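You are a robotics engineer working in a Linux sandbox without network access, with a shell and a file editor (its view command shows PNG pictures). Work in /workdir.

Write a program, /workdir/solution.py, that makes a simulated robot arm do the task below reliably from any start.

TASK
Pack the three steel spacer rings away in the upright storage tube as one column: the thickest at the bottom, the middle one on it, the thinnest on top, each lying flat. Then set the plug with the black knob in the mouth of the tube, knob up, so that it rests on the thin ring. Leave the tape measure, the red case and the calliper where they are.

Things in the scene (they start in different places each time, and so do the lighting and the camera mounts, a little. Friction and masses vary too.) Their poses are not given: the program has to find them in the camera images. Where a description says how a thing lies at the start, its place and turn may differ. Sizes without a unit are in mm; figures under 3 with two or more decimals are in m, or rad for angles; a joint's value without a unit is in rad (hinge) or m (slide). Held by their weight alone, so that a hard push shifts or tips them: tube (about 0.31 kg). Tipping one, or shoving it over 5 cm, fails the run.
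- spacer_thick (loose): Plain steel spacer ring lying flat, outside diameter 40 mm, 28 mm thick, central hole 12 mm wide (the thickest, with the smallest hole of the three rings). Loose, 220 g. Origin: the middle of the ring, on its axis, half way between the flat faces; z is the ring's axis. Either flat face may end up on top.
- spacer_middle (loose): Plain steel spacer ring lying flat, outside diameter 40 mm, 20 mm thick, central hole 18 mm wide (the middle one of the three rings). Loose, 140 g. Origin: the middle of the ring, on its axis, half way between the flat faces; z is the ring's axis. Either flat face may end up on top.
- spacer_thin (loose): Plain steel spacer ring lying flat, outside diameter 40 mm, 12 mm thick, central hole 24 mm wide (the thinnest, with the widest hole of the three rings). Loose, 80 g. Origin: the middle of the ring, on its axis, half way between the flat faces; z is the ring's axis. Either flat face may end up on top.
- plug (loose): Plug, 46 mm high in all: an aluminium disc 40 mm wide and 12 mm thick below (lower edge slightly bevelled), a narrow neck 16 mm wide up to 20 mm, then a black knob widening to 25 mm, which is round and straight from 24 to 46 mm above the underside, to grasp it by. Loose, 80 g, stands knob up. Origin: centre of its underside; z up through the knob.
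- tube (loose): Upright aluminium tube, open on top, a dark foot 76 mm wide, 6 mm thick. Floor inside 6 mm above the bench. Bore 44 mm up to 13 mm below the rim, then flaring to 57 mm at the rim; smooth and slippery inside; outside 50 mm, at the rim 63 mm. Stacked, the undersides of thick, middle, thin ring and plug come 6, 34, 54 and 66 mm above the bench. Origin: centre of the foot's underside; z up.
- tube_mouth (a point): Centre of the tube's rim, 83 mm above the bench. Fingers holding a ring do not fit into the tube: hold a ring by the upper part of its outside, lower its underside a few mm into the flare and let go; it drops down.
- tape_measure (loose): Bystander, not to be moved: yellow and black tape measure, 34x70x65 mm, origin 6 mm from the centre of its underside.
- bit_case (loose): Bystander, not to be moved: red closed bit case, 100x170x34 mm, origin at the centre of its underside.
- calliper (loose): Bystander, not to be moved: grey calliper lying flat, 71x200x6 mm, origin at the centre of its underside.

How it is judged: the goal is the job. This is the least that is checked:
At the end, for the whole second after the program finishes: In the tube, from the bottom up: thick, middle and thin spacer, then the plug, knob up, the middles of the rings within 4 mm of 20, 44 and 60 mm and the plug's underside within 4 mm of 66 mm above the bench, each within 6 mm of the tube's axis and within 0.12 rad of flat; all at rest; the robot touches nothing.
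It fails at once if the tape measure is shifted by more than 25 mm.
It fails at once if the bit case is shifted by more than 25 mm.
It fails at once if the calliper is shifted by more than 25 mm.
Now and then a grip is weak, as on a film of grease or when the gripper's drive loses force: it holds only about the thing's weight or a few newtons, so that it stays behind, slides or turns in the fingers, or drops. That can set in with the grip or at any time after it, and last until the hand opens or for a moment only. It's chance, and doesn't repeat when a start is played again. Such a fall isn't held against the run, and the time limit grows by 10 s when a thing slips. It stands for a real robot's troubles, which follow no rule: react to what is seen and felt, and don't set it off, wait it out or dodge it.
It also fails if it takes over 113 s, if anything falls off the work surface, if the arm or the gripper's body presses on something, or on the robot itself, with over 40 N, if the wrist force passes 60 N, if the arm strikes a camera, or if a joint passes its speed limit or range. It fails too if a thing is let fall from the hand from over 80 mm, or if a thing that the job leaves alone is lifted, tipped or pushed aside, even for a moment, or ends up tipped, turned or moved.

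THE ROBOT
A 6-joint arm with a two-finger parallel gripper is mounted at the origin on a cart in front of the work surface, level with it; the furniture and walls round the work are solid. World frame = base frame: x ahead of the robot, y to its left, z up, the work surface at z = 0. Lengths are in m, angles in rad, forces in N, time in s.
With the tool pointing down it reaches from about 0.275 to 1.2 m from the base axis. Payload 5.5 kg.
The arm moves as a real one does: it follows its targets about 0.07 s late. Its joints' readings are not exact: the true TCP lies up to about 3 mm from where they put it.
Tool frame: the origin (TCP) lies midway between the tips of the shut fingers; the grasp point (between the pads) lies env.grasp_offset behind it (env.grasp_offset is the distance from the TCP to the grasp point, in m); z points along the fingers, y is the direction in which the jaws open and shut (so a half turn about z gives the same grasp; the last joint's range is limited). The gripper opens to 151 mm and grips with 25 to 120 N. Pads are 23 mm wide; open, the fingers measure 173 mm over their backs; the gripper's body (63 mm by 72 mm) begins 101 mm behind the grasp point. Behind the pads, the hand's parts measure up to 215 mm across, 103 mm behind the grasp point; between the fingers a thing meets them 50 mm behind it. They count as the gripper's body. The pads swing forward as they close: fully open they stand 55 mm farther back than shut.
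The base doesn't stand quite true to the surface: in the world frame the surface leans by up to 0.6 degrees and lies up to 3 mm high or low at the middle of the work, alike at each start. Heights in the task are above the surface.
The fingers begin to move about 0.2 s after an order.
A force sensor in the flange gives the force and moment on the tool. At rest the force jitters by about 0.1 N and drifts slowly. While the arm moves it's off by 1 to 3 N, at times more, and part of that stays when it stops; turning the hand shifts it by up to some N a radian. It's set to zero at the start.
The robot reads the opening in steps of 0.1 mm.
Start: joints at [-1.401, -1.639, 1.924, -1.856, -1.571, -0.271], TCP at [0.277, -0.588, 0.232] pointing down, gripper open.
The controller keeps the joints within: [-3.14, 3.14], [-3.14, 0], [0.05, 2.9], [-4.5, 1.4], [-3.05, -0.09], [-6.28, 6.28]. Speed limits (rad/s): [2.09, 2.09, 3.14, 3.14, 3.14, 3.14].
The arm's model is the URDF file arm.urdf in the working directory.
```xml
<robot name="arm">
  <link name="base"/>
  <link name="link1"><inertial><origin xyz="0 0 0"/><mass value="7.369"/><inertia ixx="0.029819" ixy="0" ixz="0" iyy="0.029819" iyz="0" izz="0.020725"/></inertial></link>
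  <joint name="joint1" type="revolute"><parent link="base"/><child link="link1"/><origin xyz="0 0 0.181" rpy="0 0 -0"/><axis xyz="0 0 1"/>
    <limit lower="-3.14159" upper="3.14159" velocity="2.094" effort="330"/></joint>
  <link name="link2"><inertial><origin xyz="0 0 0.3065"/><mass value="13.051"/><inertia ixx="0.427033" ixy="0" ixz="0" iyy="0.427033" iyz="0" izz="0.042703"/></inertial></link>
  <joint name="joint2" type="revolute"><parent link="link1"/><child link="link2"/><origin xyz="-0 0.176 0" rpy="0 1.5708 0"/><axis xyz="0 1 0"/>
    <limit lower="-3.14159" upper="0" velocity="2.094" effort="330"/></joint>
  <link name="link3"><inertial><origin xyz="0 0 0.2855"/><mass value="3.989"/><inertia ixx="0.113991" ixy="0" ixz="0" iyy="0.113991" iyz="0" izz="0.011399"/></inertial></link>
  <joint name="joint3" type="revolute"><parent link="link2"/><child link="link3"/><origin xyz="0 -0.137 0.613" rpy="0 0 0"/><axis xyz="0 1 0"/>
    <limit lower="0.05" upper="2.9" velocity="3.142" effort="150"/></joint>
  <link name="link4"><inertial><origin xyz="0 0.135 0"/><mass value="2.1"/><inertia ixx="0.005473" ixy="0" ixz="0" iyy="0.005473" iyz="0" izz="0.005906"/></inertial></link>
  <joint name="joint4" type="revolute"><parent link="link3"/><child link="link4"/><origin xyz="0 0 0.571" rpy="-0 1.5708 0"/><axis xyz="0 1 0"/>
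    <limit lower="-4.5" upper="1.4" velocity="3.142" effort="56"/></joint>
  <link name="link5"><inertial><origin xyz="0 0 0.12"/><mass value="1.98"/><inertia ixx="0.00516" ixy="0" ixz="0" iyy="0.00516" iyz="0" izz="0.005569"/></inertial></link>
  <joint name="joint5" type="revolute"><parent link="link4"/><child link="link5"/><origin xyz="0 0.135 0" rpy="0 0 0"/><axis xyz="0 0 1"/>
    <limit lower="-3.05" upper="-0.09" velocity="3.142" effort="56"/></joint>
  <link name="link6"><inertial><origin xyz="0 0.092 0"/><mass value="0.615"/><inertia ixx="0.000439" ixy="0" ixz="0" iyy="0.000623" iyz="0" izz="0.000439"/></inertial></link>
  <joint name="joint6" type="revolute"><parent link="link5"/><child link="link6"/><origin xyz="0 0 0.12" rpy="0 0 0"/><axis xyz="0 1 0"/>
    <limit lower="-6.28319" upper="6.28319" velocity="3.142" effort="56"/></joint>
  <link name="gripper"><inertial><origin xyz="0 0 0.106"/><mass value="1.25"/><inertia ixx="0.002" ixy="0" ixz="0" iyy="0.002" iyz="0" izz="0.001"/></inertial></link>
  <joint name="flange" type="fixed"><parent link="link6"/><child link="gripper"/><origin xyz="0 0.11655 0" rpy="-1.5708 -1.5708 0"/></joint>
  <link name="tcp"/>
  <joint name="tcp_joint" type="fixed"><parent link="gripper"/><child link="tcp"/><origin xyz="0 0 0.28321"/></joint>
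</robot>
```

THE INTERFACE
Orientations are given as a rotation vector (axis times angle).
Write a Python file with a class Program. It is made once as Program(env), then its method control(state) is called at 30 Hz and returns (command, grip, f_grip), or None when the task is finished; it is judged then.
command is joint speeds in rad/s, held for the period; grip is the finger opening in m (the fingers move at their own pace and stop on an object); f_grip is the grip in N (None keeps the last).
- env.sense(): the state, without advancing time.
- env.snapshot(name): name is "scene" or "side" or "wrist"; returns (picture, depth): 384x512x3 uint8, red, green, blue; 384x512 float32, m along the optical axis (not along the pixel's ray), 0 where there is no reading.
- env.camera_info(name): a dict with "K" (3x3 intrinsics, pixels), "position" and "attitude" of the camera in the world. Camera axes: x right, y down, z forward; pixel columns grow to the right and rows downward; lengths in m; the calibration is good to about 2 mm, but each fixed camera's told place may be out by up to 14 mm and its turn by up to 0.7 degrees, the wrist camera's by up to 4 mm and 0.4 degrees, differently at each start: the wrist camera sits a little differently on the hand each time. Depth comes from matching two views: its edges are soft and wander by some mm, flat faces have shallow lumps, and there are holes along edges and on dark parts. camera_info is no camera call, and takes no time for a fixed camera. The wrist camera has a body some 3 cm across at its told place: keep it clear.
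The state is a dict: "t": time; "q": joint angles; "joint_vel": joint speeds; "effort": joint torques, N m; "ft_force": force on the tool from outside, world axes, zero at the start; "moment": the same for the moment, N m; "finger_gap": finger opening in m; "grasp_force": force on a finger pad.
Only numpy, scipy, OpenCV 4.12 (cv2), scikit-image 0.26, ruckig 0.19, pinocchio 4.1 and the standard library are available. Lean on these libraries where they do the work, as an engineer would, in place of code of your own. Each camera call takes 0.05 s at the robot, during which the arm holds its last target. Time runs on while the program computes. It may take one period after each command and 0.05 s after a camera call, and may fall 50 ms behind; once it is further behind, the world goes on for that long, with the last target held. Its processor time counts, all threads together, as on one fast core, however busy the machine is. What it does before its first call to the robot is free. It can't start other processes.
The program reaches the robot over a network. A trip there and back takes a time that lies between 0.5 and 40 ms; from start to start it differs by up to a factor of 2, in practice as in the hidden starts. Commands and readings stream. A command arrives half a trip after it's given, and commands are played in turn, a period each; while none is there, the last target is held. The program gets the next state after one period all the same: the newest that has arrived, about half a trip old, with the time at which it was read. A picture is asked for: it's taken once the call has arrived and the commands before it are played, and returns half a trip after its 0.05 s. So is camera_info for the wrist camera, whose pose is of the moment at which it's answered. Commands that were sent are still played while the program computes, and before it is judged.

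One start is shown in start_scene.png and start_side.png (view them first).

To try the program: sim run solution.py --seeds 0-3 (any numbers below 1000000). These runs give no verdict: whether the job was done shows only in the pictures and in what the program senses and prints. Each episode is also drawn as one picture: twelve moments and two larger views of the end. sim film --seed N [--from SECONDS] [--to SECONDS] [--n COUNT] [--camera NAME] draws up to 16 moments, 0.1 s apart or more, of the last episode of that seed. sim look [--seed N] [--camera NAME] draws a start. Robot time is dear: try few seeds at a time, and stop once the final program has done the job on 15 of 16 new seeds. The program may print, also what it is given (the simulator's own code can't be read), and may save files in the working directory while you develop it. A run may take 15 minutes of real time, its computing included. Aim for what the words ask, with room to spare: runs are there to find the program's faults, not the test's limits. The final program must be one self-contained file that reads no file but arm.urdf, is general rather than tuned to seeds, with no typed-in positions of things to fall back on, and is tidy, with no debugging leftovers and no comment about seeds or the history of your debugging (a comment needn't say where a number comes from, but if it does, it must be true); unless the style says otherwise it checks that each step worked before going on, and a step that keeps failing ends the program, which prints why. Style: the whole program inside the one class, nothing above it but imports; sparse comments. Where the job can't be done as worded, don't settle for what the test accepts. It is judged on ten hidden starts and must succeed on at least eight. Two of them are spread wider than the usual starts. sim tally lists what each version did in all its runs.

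View /workdir/start_scene.png

View /workdir/start_side.png

```bash
cd /workdir; ls -la; cat arm.urdf | head -5; sim --help; sim run --help; sim look --help; sim film --help; nproc; python3 -c "import matplotlib; print(matplotlib.__version__)"
```

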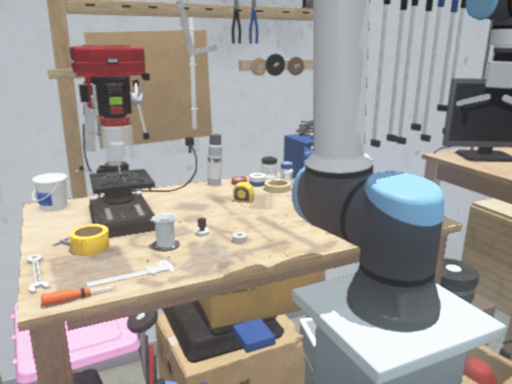

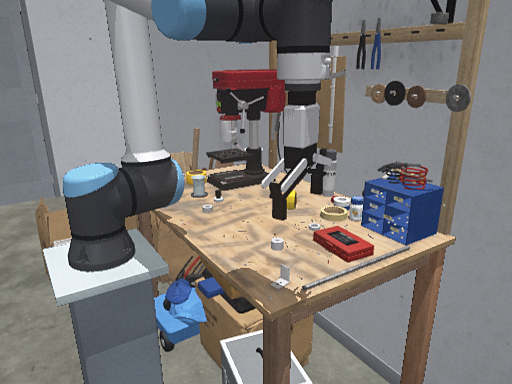

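```text
total 584
drwxr-xr-x  3 agent agent   4096 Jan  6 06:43 .
drwxr-xr-x 23 root  root    4096 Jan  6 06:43 ..
-rw-r--r--  1 agent agent   2863 Jan  1  1970 arm.urdf
drwxr-xr-x  2 agent agent   4096 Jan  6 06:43 pics
-rw-r--r--  1 agent agent 242398 Jan  1  1970 start_scene.png
-rw-r--r--  1 agent agent 335465 Jan  1  1970 start_side.png
<robot name="arm">
  <link name="base"/>
  <link name="link1"><inertial><origin xyz="0 0 0"/><mass value="7.369"/><inertia ixx="0.029819" ixy="0" ixz="0" iyy="0.029819" iyz="0" izz="0.020725"/></inertial></link>
  <joint name="joint1" type="revolute"><parent link="base"/><child link="link1"/><origin xyz="0 0 0.181" rpy="0 0 -0"/><axis xyz="0 0 1"/>
    <limit lower="-3.14159" upper="3.14159" velocity="2.094" effort="330"/></joint>
usage: sim [-h] {run,look,film,tally} ...

positional arguments:
  {run,look,film,tally}

options:
  -h, --help            show this help message and exit
usage: sim run [-h] [--seeds SEEDS] [--film] program

positional arguments:
  program

options:
  -h, --help     show this help message and exit
  --seeds SEEDS
  --film
usage: sim look [-h] [--seed SEED] [--camera CAMERA]

options:
  -h, --help       show this help message and exit
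  --seed SEED
  --camera CAMERA
usage: sim film [-h] [--seed SEED] [--from START] [--to STOP] [--n N]
                [--camera CAMERA]

options:
  -h, --help       show this help message and exit
  --seed SEED
  --from START
  --to STOP
  --n N
  --camera CAMERA
4
Traceback (most recent call last):
  File "<string>", line 1, in <module>
    import matplotlib; print(matplotlib.__version__)
    ^^^^^^^^^^^^^^^^^
ModuleNotFoundError: No module named 'matplotlib'
```

```bash
cd /workdir; for s in 1 2 3; do sim look --seed $s; done; sim look --seed 1 --camera wrist; ls pics; sim tally
```

```text
picture: /workdir/pics/look_1.png
picture: /workdir/pics/look_2.png
picture: /workdir/pics/look_3.png
picture: /workdir/pics/look_4.png
look_1.png
look_2.png
look_3.png
look_4.png
no runs yet
```

View /workdir/pics/look_1.png

View /workdir/pics/look_2.png

View /workdir/pics/look_3.png

View /workdir/pics/look_4.png

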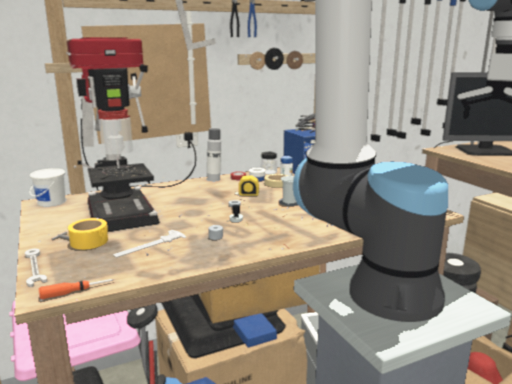

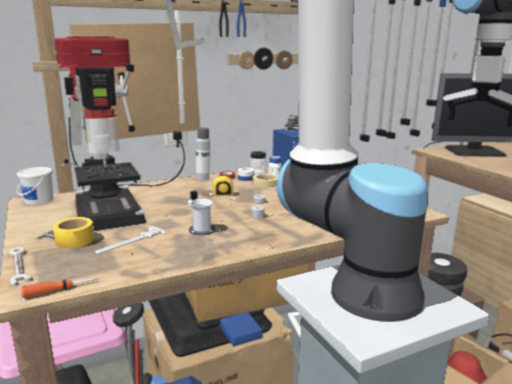

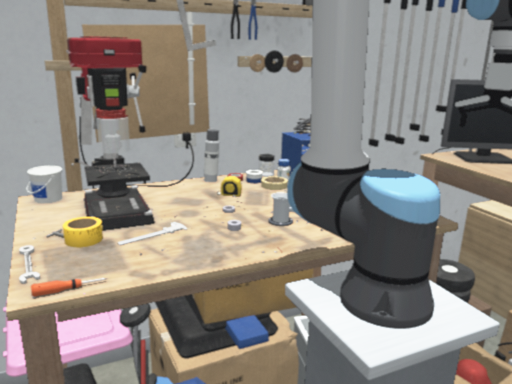

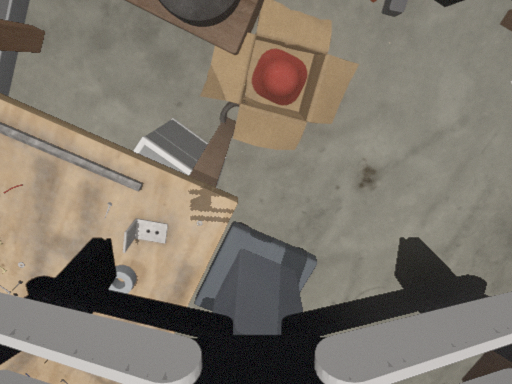

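```bash
cd /workdir; mkdir -p dev; cat > dev/p0.py <<'E'
import numpy as np, pickle, pinocchio as pin
class Program:
    def __init__(s, env):
        s.env=env
        print([a for a in dir(env) if not a.startswith('_')], env.grasp_offset)
        d={'state':env.sense()}
        print(d['state'])
        for n in ('scene','side','wrist'):
            d[n]=(env.snapshot(n),env.camera_info(n)); print(n,d[n][1])
        pickle.dump(d,open('dev/s0.pkl','wb'))
    def control(s,st): return None
E
sim run dev/p0.py --seeds 0; ls dev
```

```text
seed 0: ran (1.52 s)
  peaks (forces smoothed over 0.04 s; joint_speed as a share of its limit): {'wrist_N': 0.03, 'joint_speed': 0.0}
  printed:
    ['Unreachable', 'camera_info', 'grasp_offset', 'sense', 'snapshot'] 0.018
    {'t': 0.0, 'q': array([-1.40100139, -1.6387006 ,  1.9242027 , -1.85629956, -1.5707992 ,
           -0.27100376]), 'joint_vel': array([ 0.00112937, -0.0007734 , -0.00249172, -0.0006821 , -0.00170692,
           -0.00022843]), 'effort': array([ 2.46819900e-01, -4.08877907e+01, -4.71285485e+01, -4.56212325e+00,
            1.16071323e-02,  1.56856437e-02]), 'ft_force': array([0., 0., 0.]), 'moment': array([-4.15993141e-05, -5.85315640e-04,  3.54063518e-04]), 'grasp_force': 0.0, 'finger_gap': 0.15079199999999998}
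    scene {'K': array([[449.57828815,   0.        , 253.85340273],
           [  0.        , 449.57828815, 189.66877712],
           [  0.        ,   0.        ,   1.        ]]), 'position': array([-0.63537647,  0.59603877,  0.50438444]), 'attitude': array([-1.10088039,  1.8332135 , -1.29683928])}
    side {'K': array([[388.55651574,   0.        , 254.33589932],
           [  0.        , 388.55651574, 196.18961565],
           [  0.        ,   0.        ,   1.        ]]), 'position': array([-0.16765506, -1.14713591,  0.53950203]), 'attitude': array([-1.83242891,  0.5431449 , -0.34783829])}
    wrist {'K': array([[356.02636086,   0.        , 252.72251365],
           [  0.        , 356.02636086, 196.59440931],
           [  0.        ,   0.        ,   1.        ]]), 'position': array([ 0.32027739, -0.67141614,  0.45458585]), 'attitude': array([ 0.66174664, -2.94623326, -0.52328472])}
1 run
p0.py
s0.pkl
```

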